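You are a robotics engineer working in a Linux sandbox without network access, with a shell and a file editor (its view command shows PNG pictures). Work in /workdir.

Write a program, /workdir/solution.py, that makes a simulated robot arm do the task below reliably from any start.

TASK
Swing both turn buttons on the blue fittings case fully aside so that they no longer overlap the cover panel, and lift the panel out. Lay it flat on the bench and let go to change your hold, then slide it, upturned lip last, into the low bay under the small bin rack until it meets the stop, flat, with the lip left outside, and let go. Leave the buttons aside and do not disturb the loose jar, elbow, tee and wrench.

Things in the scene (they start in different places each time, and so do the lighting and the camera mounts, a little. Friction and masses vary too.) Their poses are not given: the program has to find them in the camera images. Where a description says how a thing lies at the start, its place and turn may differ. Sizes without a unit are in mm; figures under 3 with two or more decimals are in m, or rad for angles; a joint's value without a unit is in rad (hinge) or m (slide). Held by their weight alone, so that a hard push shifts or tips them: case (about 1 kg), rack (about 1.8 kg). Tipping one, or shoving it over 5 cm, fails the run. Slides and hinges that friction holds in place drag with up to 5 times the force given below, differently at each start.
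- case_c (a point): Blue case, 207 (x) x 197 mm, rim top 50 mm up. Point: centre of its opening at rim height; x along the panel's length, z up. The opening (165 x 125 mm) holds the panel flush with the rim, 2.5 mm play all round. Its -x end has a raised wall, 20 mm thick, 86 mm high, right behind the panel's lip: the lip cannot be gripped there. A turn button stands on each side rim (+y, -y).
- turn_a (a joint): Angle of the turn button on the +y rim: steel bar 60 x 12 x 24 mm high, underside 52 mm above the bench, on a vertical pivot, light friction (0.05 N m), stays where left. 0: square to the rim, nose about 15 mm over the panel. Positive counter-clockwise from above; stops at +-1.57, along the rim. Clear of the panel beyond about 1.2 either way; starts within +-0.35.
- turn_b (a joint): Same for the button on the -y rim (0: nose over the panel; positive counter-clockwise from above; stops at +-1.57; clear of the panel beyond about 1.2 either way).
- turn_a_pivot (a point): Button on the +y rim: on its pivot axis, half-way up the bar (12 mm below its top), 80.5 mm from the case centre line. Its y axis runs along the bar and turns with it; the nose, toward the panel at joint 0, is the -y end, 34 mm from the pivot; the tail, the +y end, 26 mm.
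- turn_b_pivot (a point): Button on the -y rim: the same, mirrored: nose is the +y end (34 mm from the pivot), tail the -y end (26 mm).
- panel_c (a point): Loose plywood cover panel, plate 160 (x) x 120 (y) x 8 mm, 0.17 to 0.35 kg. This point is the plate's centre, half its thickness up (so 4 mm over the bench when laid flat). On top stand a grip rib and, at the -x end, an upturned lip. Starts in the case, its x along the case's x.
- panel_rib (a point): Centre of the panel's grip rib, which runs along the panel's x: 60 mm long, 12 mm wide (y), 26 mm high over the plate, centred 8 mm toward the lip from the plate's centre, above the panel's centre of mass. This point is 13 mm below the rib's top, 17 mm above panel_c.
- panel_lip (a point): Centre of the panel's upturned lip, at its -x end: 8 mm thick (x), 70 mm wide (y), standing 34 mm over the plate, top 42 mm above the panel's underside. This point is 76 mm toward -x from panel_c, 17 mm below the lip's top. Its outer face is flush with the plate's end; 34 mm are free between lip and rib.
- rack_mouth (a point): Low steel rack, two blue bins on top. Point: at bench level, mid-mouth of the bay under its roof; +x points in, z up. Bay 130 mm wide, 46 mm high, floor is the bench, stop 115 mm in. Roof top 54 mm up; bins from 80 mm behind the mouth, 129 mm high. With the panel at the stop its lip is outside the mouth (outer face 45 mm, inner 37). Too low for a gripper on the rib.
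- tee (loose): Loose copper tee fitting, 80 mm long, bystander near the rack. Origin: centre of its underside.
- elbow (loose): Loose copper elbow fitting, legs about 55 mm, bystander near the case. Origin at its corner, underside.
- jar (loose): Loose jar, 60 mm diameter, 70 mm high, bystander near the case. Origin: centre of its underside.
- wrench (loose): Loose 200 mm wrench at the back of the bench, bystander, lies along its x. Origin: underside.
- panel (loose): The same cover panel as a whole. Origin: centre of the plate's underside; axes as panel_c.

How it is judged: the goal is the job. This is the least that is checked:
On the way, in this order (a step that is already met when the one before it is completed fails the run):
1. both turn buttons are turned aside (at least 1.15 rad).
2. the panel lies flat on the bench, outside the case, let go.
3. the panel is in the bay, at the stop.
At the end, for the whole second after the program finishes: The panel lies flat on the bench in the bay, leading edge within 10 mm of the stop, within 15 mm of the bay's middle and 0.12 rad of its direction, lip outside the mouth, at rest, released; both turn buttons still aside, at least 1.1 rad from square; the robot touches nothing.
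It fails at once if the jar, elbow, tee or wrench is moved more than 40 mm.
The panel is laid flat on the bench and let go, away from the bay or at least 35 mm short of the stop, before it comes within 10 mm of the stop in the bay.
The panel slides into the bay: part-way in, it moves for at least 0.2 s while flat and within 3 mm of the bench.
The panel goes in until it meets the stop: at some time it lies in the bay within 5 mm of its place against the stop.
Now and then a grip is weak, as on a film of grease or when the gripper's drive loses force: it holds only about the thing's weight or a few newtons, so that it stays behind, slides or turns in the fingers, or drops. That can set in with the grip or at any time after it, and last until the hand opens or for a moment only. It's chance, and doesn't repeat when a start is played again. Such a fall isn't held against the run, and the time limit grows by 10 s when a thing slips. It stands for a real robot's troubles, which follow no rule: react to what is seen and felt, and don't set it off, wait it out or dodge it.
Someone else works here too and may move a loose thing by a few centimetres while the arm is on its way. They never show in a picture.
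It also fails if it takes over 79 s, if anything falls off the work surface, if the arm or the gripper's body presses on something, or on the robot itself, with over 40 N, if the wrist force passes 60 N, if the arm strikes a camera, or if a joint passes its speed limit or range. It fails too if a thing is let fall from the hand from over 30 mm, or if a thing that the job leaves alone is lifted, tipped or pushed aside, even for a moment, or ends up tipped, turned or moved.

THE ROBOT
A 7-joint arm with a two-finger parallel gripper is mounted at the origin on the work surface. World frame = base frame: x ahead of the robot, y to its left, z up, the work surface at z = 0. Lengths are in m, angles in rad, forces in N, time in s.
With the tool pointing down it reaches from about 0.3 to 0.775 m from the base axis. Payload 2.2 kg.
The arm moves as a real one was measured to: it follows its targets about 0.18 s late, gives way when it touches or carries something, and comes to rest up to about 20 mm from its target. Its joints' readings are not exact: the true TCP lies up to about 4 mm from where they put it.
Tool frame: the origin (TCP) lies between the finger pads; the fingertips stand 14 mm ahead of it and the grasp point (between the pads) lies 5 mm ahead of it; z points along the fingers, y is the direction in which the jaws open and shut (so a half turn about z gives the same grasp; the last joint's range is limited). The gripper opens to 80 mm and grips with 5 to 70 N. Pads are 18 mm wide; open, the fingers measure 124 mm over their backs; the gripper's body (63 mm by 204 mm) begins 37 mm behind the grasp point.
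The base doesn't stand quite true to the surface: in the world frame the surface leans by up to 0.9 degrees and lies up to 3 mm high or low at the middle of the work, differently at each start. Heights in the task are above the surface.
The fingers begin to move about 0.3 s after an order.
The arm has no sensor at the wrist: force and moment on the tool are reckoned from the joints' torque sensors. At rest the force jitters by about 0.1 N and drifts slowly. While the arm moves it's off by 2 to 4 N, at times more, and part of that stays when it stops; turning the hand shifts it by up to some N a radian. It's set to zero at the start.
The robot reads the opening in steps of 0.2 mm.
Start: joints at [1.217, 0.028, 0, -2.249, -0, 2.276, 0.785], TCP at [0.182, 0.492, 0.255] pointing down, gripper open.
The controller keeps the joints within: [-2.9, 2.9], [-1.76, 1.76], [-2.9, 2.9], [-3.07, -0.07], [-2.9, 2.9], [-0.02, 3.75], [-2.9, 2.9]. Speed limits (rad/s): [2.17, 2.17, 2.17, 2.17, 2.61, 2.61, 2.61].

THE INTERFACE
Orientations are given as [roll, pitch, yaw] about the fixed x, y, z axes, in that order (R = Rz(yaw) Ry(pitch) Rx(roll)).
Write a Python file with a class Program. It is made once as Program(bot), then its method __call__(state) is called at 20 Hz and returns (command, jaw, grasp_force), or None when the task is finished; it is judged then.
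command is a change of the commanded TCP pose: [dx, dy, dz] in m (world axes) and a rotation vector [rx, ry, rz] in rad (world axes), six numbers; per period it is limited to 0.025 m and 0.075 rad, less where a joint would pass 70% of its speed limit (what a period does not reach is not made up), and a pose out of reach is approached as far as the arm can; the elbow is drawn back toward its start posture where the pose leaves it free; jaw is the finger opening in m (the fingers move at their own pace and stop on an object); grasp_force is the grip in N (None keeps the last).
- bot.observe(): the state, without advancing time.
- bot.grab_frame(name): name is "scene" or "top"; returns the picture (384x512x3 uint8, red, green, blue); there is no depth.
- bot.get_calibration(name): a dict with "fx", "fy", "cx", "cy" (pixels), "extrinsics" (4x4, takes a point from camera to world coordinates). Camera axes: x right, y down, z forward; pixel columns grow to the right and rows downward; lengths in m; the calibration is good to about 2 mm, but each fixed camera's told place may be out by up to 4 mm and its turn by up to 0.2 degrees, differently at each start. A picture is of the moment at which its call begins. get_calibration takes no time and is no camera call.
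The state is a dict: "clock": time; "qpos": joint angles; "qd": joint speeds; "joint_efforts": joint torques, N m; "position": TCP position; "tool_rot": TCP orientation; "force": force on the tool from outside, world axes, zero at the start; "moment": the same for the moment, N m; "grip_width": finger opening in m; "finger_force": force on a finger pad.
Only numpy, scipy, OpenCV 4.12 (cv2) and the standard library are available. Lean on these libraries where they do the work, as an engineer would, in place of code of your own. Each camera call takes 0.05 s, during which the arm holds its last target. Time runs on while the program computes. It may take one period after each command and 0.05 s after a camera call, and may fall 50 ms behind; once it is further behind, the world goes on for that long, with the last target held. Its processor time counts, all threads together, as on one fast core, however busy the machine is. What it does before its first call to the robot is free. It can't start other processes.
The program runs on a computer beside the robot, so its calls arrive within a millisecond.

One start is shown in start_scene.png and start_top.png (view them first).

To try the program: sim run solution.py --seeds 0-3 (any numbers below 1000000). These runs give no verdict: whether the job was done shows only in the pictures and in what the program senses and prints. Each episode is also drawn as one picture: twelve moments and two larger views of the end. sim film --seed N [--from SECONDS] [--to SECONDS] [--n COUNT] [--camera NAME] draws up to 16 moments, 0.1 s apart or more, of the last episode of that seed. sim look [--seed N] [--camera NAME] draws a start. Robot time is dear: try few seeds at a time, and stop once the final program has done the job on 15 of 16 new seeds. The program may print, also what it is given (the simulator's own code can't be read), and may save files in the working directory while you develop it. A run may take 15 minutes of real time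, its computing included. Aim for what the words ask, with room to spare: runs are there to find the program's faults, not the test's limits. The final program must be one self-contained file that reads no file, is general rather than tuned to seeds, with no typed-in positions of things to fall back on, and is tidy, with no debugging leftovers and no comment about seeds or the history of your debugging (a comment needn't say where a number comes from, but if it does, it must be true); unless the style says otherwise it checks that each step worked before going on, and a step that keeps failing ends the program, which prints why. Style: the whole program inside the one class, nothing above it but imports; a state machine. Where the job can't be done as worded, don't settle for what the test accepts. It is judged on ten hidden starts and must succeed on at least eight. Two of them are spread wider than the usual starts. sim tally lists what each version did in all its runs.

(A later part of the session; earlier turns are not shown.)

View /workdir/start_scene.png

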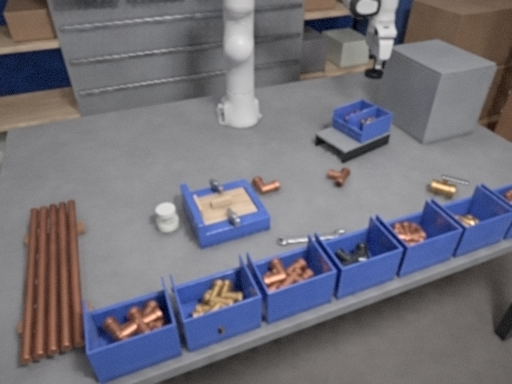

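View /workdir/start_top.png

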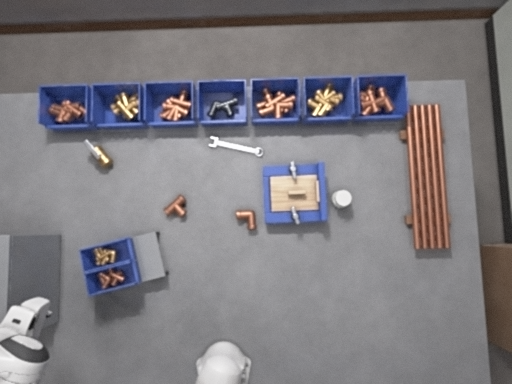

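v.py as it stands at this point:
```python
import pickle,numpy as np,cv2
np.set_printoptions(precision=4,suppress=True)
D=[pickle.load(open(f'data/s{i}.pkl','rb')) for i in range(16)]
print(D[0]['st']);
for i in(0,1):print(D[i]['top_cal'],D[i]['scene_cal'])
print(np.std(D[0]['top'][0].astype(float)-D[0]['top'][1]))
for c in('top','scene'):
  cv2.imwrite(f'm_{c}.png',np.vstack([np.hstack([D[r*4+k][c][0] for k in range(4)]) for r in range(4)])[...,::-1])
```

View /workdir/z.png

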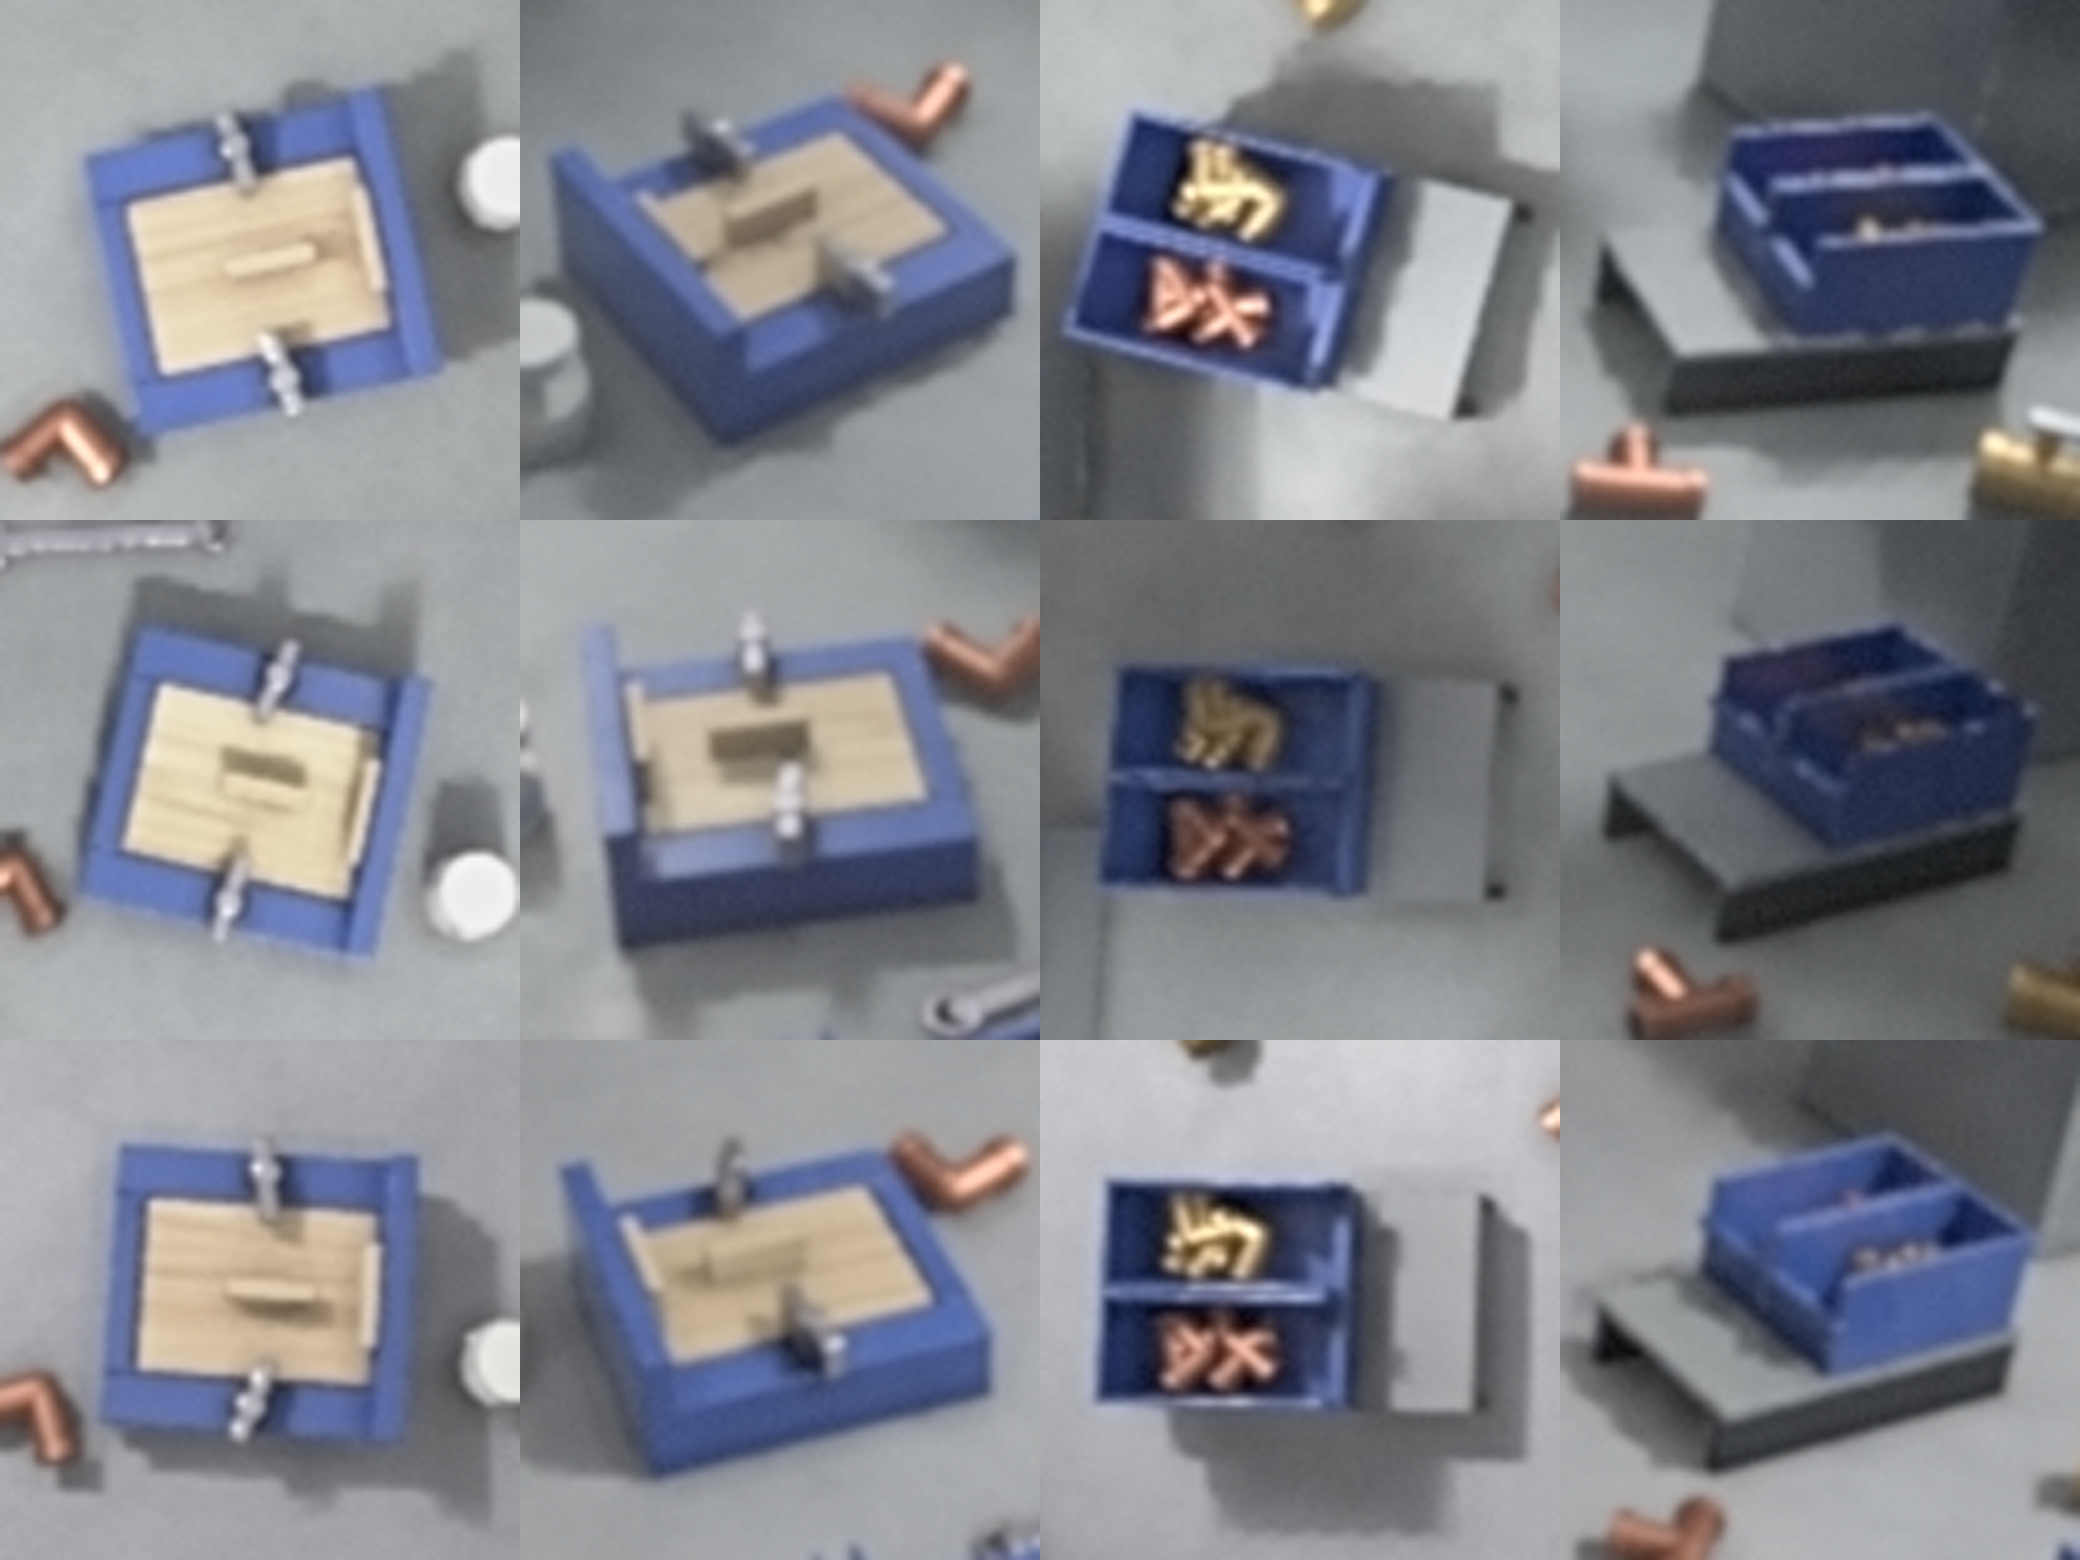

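```bash
cd /workdir; cat > vis.py <<'E'
import cv2
import numpy as np
from scipy.ndimage import map_coordinates
from scipy.optimize import least_squares
from scipy.spatial.transform import Rotation


class Program:
    # Surface kinds, and for each its sign on the yellow-to-blue colour axis.
    GREY, BLUE, WOOD, DARK, ROBOT = range(5)
    TINT = np.array([0, 1, -1, 0, 0])

    # Shapes as boxes in mm: x from, x to, y from, y to, z from, z to, surface kind.
    CASE = [(-102.5, -82.5, -98.5, 98.5, 0, 86, BLUE), (82.5, 104.5, -98.5, 98.5, 0, 50, BLUE),
            (-82.5, 82.5, 62.5, 98.5, 0, 50, BLUE), (-82.5, 82.5, -98.5, -62.5, 0, 50, BLUE),
            (-82.5, 82.5, -62.5, 62.5, 0, 40, BLUE)]
    PANEL = [(-80, 80, -60, 60, 0, 8, WOOD), (-38, 22, -6, 6, 8, 34, WOOD),
             (-80, -72, -35, 35, 8, 42, WOOD)]
    BUTTON = [(-6, 6, -34, 26, -12, 12, GREY)]
    RACK = [(0, 220, 65, 73, 0, 46, DARK), (0, 220, -73, -65, 0, 46, DARK),
            (0, 220, -73, 73, 46, 54, GREY), (80, 220, -73, 73, 54, 105, BLUE), (100, 220, -73, 73, 105, 129, BLUE)]
    HAND = [(-14, 14, -45, 45, -35, 16, ROBOT), (-38, 38, -108, 108, -110, -28, ROBOT),
            (-65, 65, -65, 65, -400, -100, ROBOT)]

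    # ---------------------------------------------------------------- geometry

    @staticmethod
    def pose(x=0.0, y=0.0, z=0.0, yaw=0.0, pitch=0.0, roll=0.0):
        matrix = np.eye(4)
        matrix[:3, :3] = Rotation.from_euler("xyz", [roll, pitch, yaw]).as_matrix()
        matrix[:3, 3] = x, y, z
        return matrix

    @staticmethod
    def apply(pose, points):
        return np.asarray(points) @ pose[:3, :3].T + pose[:3, 3]

    @staticmethod
    def yaw_of(pose):
        return np.arctan2(pose[1, 0], pose[0, 0])

    def project(self, camera, points):
        focal, centre, mount = self.cameras[camera]
        local = (points - mount[:3, 3]) @ mount[:3, :3]
        return local[..., :2] / local[..., 2:] * focal + centre

    def cast(self, camera, pixels, bodies):
        """Depth and surface kind of the first box that each pixel's ray meets."""
        focal, centre, mount = self.cameras[camera]
        rays = np.column_stack([(pixels - centre) / focal, np.ones(len(pixels))]) @ mount[:3, :3].T
        depth, kind = np.full(len(rays), np.inf), np.full(len(rays), self.GREY)
        for shape, pose in bodies:
            eye = (mount[:3, 3] - pose[:3, 3]) @ pose[:3, :3]
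            slope = 1 / (rays @ pose[:3, :3] + 1e-12).T
            for box in shape:
                low, high = ((np.array(box[i:6:2]) / 1000 - eye)[:, None] * slope for i in (0, 1))
                near, far = np.minimum(low, high).max(0), np.maximum(low, high).min(0)
                hit = (near < far) & (near < depth)
                depth[hit], kind[hit] = near[hit], box[6]
        return depth, kind

    @staticmethod
    def edge_samples(shape):
        """Points about 5 mm apart on every box edge, and the edge's direction at each."""
        points, directions = [], []
        for box in shape:
            spans = np.reshape(box[:6], (3, 2)) / 1000
            for axis, (low, high) in enumerate(spans):
                ticks = list(spans)
                ticks[axis] = np.linspace(low, high, max(3, round((high - low) / 0.005) + 1))[1:-1]
                grid = np.stack(np.meshgrid(*ticks), -1).reshape(-1, 3)
                points.append(grid)
                directions.append(np.tile(np.eye(3)[axis], (len(grid), 1)))
        return np.vstack(points), np.vstack(directions)

    # ------------------------------------------------------------------ vision

    def take_pictures(self):
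        for camera in self.cameras:
            picture = self.bot.grab_frame(camera).astype(np.float32)
            grey = np.median(picture[100:300:4, 100:400:4], axis=(0, 1))
            picture *= 128 / grey
            self.pictures[camera] = picture
            self.tint[camera] = picture @ np.float32([-0.5, -0.5, 1])
            self.light[camera] = cv2.cvtColor(picture, cv2.COLOR_RGB2GRAY)

    def plan_view(self, height):
        """Blue, plywood and copper masks of the top picture, laid on a level plane."""
        points = np.dstack([self.grid, np.full(self.grid.shape[:2], height)])
        view = cv2.remap(self.pictures["top"], self.project("top", points).astype(np.float32),
                         None, cv2.INTER_LINEAR)
        hue, saturation, value = cv2.split(cv2.cvtColor(view, cv2.COLOR_RGB2HSV))
        blue = (hue > 200) & (hue < 260) & (saturation > 0.25)
        wood = (hue > 26) & (hue < 60) & (saturation > 0.13) & (value > 50)
        copper = (hue < 24) & (saturation > 0.3) & (value > 40)
        return [mask.astype(np.float32) for mask in (blue, wood, copper)]

    def search(self, image, patches, turns):
        """Best level pose of a pattern of weighted rectangles (mm) in a plan view."""
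        ticks = np.arange(-36, 37) * self.CELL * 1000
        x, y = np.meshgrid(ticks, ticks, indexing="ij")
        best = (-np.inf, None)
        for yaw in turns:
            u, v = x * np.cos(yaw) + y * np.sin(yaw), y * np.cos(yaw) - x * np.sin(yaw)
            pattern = np.zeros(x.shape, np.float32)
            for half_x, half_y, weight in patches:
                pattern[(abs(u) < half_x) & (abs(v) < half_y)] = weight
            score = cv2.filter2D(image, -1, pattern, borderType=cv2.BORDER_CONSTANT) * self.in_reach
            cell = np.unravel_index(score.argmax(), score.shape)
            if score[cell] > best[0]:
                best = (score[cell], self.pose(*self.grid[cell], yaw=yaw))
        return best[1]

    def match_edges(self, camera, parts, pose, others, shift, reach):
        """Pair the visible colour edges of a model with the edges found in one picture."""
        samples = [(self.edge_samples(shape), place) for shape, place in parts]
        local = np.vstack([self.apply(place, points) for (points, _), place in samples])
        along = np.vstack([directions @ place[:3, :3].T for (_, directions), place in samples])
        bodies = [(shape, pose @ place) for shape, place in parts] + others
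        world = self.apply(pose, local)
        pixels = self.project(camera, world)
        tangent = self.project(camera, self.apply(pose, local + 0.001 * along)) - pixels
        normal = tangent[:, ::-1] * [1, -1] / (np.linalg.norm(tangent, axis=1, keepdims=True) + 1e-12)
        mount = self.cameras[camera][2]
        seen = (world - mount[:3, 3]) @ mount[:3, 2] < self.cast(camera, pixels, bodies)[0] + 0.001
        local, pixels, normal = local[seen], pixels[seen], normal[seen]
        beside = np.vstack([pixels + step * normal for step in (-1.8, -0.1, 0.1, 1.8)])
        far_before, before, after, far_after = self.cast(camera, beside, bodies)[1].reshape(4, -1)
        usable = ((before != after) & (before == far_before) & (after == far_after)
                  & (before != self.ROBOT) & (after != self.ROBOT))
        local, pixels, normal, before, after = (a[usable] for a in (local, pixels, normal, before, after))

        steps = np.arange(-reach - 1, reach + 1.01, 0.25)
        lines = (pixels + shift)[:, None] + steps[:, None] * normal[:, None]
        tint, light = (map_coordinates(image[camera], [lines[..., 1], lines[..., 0]], order=1)
                       for image in (self.tint, self.light))
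        tint_sign = np.sign(self.TINT[after] - self.TINT[before])[:, None]
        light_sign = np.where(before == self.DARK, 1, -1)[:, None]
        profile = np.where(tint_sign != 0, tint * tint_sign, light * light_sign)
        rise = profile[:, 8:] - profile[:, :-8]
        peak, strength = rise.argmax(1), rise.max(1)
        found = (strength > 7) & (peak > 0) & (peak < rise.shape[1] - 1)
        target = lines[np.arange(len(peak)), peak + 4]
        return local[found], normal[found], target[found], len(found)

    def fit(self, parts, guess, spread, others=(), shifts=None, cameras=("top", "scene"),
            reaches=(5, 3, 2)):
        """Refine a pose on picture edges.

        spread says how far x, y, z, yaw, pitch and roll may be from the guess. Each camera's
        mounting error is taken up by a pixel shift, which is fitted unless it is given.
        Returns the pose, the shifts and the share of expected edge points that agree with it.
        """
        others = list(others) + [(self.HAND, self.tool)]
        scale = np.concatenate([spread, np.full(2 * len(cameras), 0.0 if shifts else 1.0)])
        free = scale > 0

        def unpack(unknowns):
            values = np.zeros(len(scale))
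            values[free] = unknowns * scale[free]
            return guess @ self.pose(*values[:6]), shifts or dict(zip(cameras, values[6:].reshape(-1, 2)))

        def misses(unknowns):
            pose, shift = unpack(unknowns)
            return np.concatenate([
                ((self.project(camera, self.apply(pose, local)) + shift[camera] - target) * normal).sum(1)
                for camera, (local, normal, target, _) in zip(cameras, matches)])

        unknowns = np.zeros(free.sum())
        for reach in reaches:
            pose, shift = unpack(unknowns)
            matches = [self.match_edges(camera, parts, pose, others, shift[camera], reach)
                       for camera in cameras]
            unknowns = least_squares(lambda u: np.concatenate([misses(u), np.tile(u / 4, 16)]), unknowns,
                                     loss="soft_l1", f_scale=0.4, max_nfev=10, ftol=1e-3).x
        expected = sum(match[3] for match in matches)
        self.dbg=matches,misses(unknowns)
        return *unpack(unknowns), np.sum(abs(misses(unknowns)) < 0.8) / max(expected, 20)

    CELL=0.004
    def __init__(self, bot):
        self.bot=bot
        self.cameras={}
        for name in ("top","scene"):
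            c=bot.get_calibration(name)
            self.cameras[name]=(np.array([c['fx'],c['fy']]),np.array([c['cx'],c['cy']]),np.array(c['extrinsics']))
        self.pictures,self.tint,self.light={},{},{}
        self.grid=np.stack(np.meshgrid(np.arange(0.05,0.95,self.CELL),np.arange(-0.8,0.8,self.CELL),indexing='ij'),-1)
        self.in_reach=np.linalg.norm(self.grid,axis=2)<0.9
        self.tool=self.pose(.18,.49,.25,1.2,0,np.pi)
E
cat > t1.py <<'E'
import pickle,time,sys
from vis import *
np.set_printoptions(precision=4,suppress=True,linewidth=160)
class Bot:
    def __init__(s,i): s.d=pickle.load(open(f'data/s{i}.pkl','rb'))
    def grab_frame(s,c): return s.d[c][0]
    def get_calibration(s,c): return s.d[c+'_cal']
def draw(p,parts,T,sh,r=48,k=5):
    out=[]
    for c,m in zip(('top','scene'),p.dbg[0]):
        px=p.project(c,p.apply(T,m[0]))+sh[c]; u,v=((px.max(0)+px.min(0))/2).astype(int)
        im=cv2.resize(cv2.getRectSubPix(p.pictures[c].clip(0,255).astype(np.uint8),(2*r+1,2*r+1),(int(u),int(v))),None,fx=k,fy=k,interpolation=cv2.INTER_CUBIC)
        for a,col in((px,(255,0,0)),(m[2],(0,255,0))):
            for q in a: cv2.circle(im,tuple(((q-[u-r,v-r]+.5)*k).astype(int).tolist()),1,col,-1)
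        out.append(im)
    return np.hstack(out)
if __name__=='__main__':
  rows=[];R=[]
  for i in range(16):
    p=Program(Bot(i));t=time.time();p.take_pictures()
    b,w,c=p.plan_view(.05)
    g=p.search(b-w,[(115,110,-.5),(103,98,1),(81,61,-1)],np.arange(0,np.pi,.1))
    parts=[(p.CASE,np.eye(4)),(p.PANEL,p.pose(z=.042)),(p.BUTTON,p.pose(0,.0805,.064)),(p.BUTTON,p.pose(0,-.0805,.064,np.pi))]
    f=[p.fit(parts,g@p.pose(yaw=a),[.05,.05,.003,.3,0,0]) for a in(0,np.pi)]
    T,sh,q=max(f,key=lambda a:a[2]);T[2,3]=0;T,sh,q=p.fit(parts,T,[.05,.05,.003,.3,0,0])
    print(i,'case',T[:3,3],round(p.yaw_of(T),3),sh,np.array([a[2] for a in f]),round(time.time()-t,2))
    A=draw(p,parts,T,sh);C=T
    b,w,c=p.plan_view(.115)
    b[np.linalg.norm(p.grid-T[:2,3],axis=2)<.15]=0
    g=p.search(b,[(105,105,-1.5),(76,76,1),(52,52,.3)],np.arange(0,np.pi/2,.1))
    parts=[(p.RACK,np.eye(4))]
    f=[p.fit(parts,g@p.pose(yaw=a*np.pi/2)@p.pose(-.15),[.05,.05,.003,.3,0,0]) for a in range(4)]
    T,sh,q=max(f,key=lambda a:a[2]);T[2,3]=0;T,sh,q=p.fit(parts,T,[.05,.05,.003,.3,0,0])
    print(i,'rack',T[:3,3],round(p.yaw_of(T),3),sh,np.array([a[2] for a in f]),round(time.time()-t,2))
    rows.append(np.hstack([A,draw(p,parts,T,sh)]));R.append((C,T))
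  pickle.dump(R,open('poses.pkl','wb'))
  cv2.imwrite('z.png',np.vstack([rows[i] for i in(0,3,6,7)])[...,::-1])
E
OMP_NUM_THREADS=1 python3 t1.py
```

View /workdir/z.png

```text
0 case [ 0.5292 -0.1778  0.0047] 1.774 {'top': array([-0.4508, -1.5577]), 'scene': array([ 0.3113, -1.4187])} [0.7943 0.6377] 0.38
0 rack [1.0373 0.176  0.0108] 3.119 {'top': array([0.1935, 0.0864]), 'scene': array([-0.2892,  0.1963])} [0.2172 0.215  0.2579 0.2101] 0.72
1 case [ 0.5802 -0.1869 -0.0018] 2.264 {'top': array([-1.193 ,  0.1211]), 'scene': array([-0.3373,  0.8923])} [0.7867 0.5864] 0.38
1 rack [0.4076 0.1989 0.0325] 1.58 {'top': array([-0.5886,  1.3501]), 'scene': array([-0.2549,  7.7784])} [0.4372 0.7798 0.4221 0.544 ] 0.72
2 case [ 0.5861 -0.2344 -0.0003] 1.366 {'top': array([ 0.2869, -1.433 ]), 'scene': array([ 0.4421, -0.089 ])} [0.7567 0.5938] 0.41
2 rack [1.0332 0.1916 0.0098] -3.138 {'top': array([ 0.8126, -2.0082]), 'scene': array([ 0.2894, -2.6781])} [0.2172 0.2227 0.2542 0.1984] 0.74
3 case [ 0.5407 -0.2237 -0.0012] 1.524 {'top': array([ 0.5118, -1.4567]), 'scene': array([0.8649, 1.5659])} [0.7179 0.5393] 0.37
3 rack [0.5178 0.189  0.0197] 1.601 {'top': array([-0.4669,  1.9658]), 'scene': array([-0.4603,  4.0594])} [0.7681 0.4334 0.5347 0.3654] 0.71
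4 case [ 0.5514 -0.2127  0.0035] 1.364 {'top': array([ 0.1225, -0.1668]), 'scene': array([ 0.2209, -0.8976])} [0.8228 0.6725] 0.4
4 rack [0.4839 0.4926 0.0024] -1.593 {'top': array([1.4488, 0.6647]), 'scene': array([ 1.4209, -1.3576])} [0.2769 0.2113 0.3705 0.2308] 0.72
5 case [ 0.5255 -0.3049 -0.0025] 1.186 {'top': array([ 0.0405, -0.8475]), 'scene': array([-0.6712,  0.6308])} [0.8271 0.6502] 0.41
5 rack [0.5684 0.4388 0.0026] -1.708 {'top': array([1.1325, 0.3803]), 'scene': array([ 1.2185, -0.8331])} [0.2693 0.2    0.4087 0.2399] 0.73
6 case [ 0.5112 -0.258   0.0032] 1.877 {'top': array([ 0.0822, -0.2447]), 'scene': array([0.5704, 0.3916])} [0.7666 0.536 ] 0.37
6 rack [0.4838 0.287  0.0287] 1.752 {'top': array([-0.3973,  3.1458]), 'scene': array([-0.0185,  4.0139])} [0.3232 0.7437 0.4103 0.4446] 0.69
7 case [ 0.4521 -0.3736 -0.0038] 1.599 {'top': array([ 1.3645, -1.3378]), 'scene': array([ 0.6883, -0.3913])} [0.7321 0.5109] 0.39
7 rack [0.5907 0.2889 0.0319] 1.746 {'top': array([-0.8876,  5.9599]), 'scene': array([-0.9174,  2.7616])} [0.3578 0.7644 0.4094 0.5064] 0.73
8 case [ 0.4681 -0.3249 -0.0019] 1.442 {'top': array([0.8287, 0.3118]), 'scene': array([0.4242, 0.6301])} [0.8074 0.6003] 0.39
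8 rack [1.0257 0.1644 0.0152] 3.135 {'top': array([-0.9531, -1.5363]), 'scene': array([-1.0812, -0.3684])} [0.1313 0.2876 0.1164 0.2043] 0.74
9 case [ 0.4118 -0.3221  0.0003] 1.385 {'top': array([ 0.5118, -1.5851]), 'scene': array([-0.172 , -0.7801])} [0.7141 0.5988] 0.41
9 rack [1.0349 0.1859 0.0136] 3.124 {'top': array([ 3.2347, -0.1673]), 'scene': array([ 0.3924, -0.3649])} [0.2014 0.1827 0.2687 0.1834] 0.75
10 case [ 0.4314 -0.3726 -0.0022] 1.117 {'top': array([ 1.5619, -0.2191]), 'scene': array([-0.0676, -0.0661])} [0.7574 0.5028] 0.39
10 rack [0.5945 0.1559 0.0376] 1.663 {'top': array([0.0125, 3.6329]), 'scene': array([-0.0138,  6.9341])} [0.3688 0.7619 0.3676 0.5202] 0.77
11 case [ 0.4643 -0.3407 -0.0009] 1.276 {'top': array([ 0.264 , -0.9122]), 'scene': array([-0.1977,  1.3682])} [0.8144 0.6629] 0.4
11 rack [0.4402 0.1608 0.0305] 1.572 {'top': array([0.3133, 1.0392]), 'scene': array([0.2132, 8.6288])} [0.3657 0.7916 0.2928 0.5129] 0.74
12 case [ 0.4265 -0.3098 -0.0024] 1.379 {'top': array([ 0.233 , -0.4814]), 'scene': array([-0.1846,  1.063 ])} [0.7209 0.5731] 0.38
12 rack [1.0392 0.1891 0.0015] 3.114 {'top': array([3.825 , 0.4564]), 'scene': array([0.7828, 0.2129])} [0.1649 0.2299 0.1651 0.2147] 0.71
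13 case [ 0.5039 -0.3323 -0.002 ] 1.606 {'top': array([ 0.424 , -1.7464]), 'scene': array([ 0.3494, -0.0493])} [0.7124 0.5142] 0.39
13 rack [1.0346 0.1839 0.0143] 3.124 {'top': array([ 2.6731, -0.1815]), 'scene': array([ 0.4103, -0.2637])} [0.1789 0.1822 0.2523 0.1908] 0.72
14 case [ 0.6    -0.1589 -0.0019] 1.858 {'top': array([ 0.1156, -1.8261]), 'scene': array([0.4079, 0.6619])} [0.7604 0.5142] 0.39
14 rack [0.4591 0.2654 0.0362] 1.358 {'top': array([-0.0296,  2.5732]), 'scene': array([-0.0691,  8.1304])} [0.8396 0.3333 0.6199 0.5575] 0.71
15 case [ 0.5117 -0.2694  0.0003] 1.462 {'top': array([-0.4138, -0.6958]), 'scene': array([0.8877, 2.0952])} [0.8314 0.6189] 0.37
15 rack [ 0.8796  0.0415 -0.0019] 1.575 {'top': array([-0.0391,  0.7502]), 'scene': array([0.2872, 0.1654])} [0.3249 0.2892 0.2698 0.2285] 0.7
```

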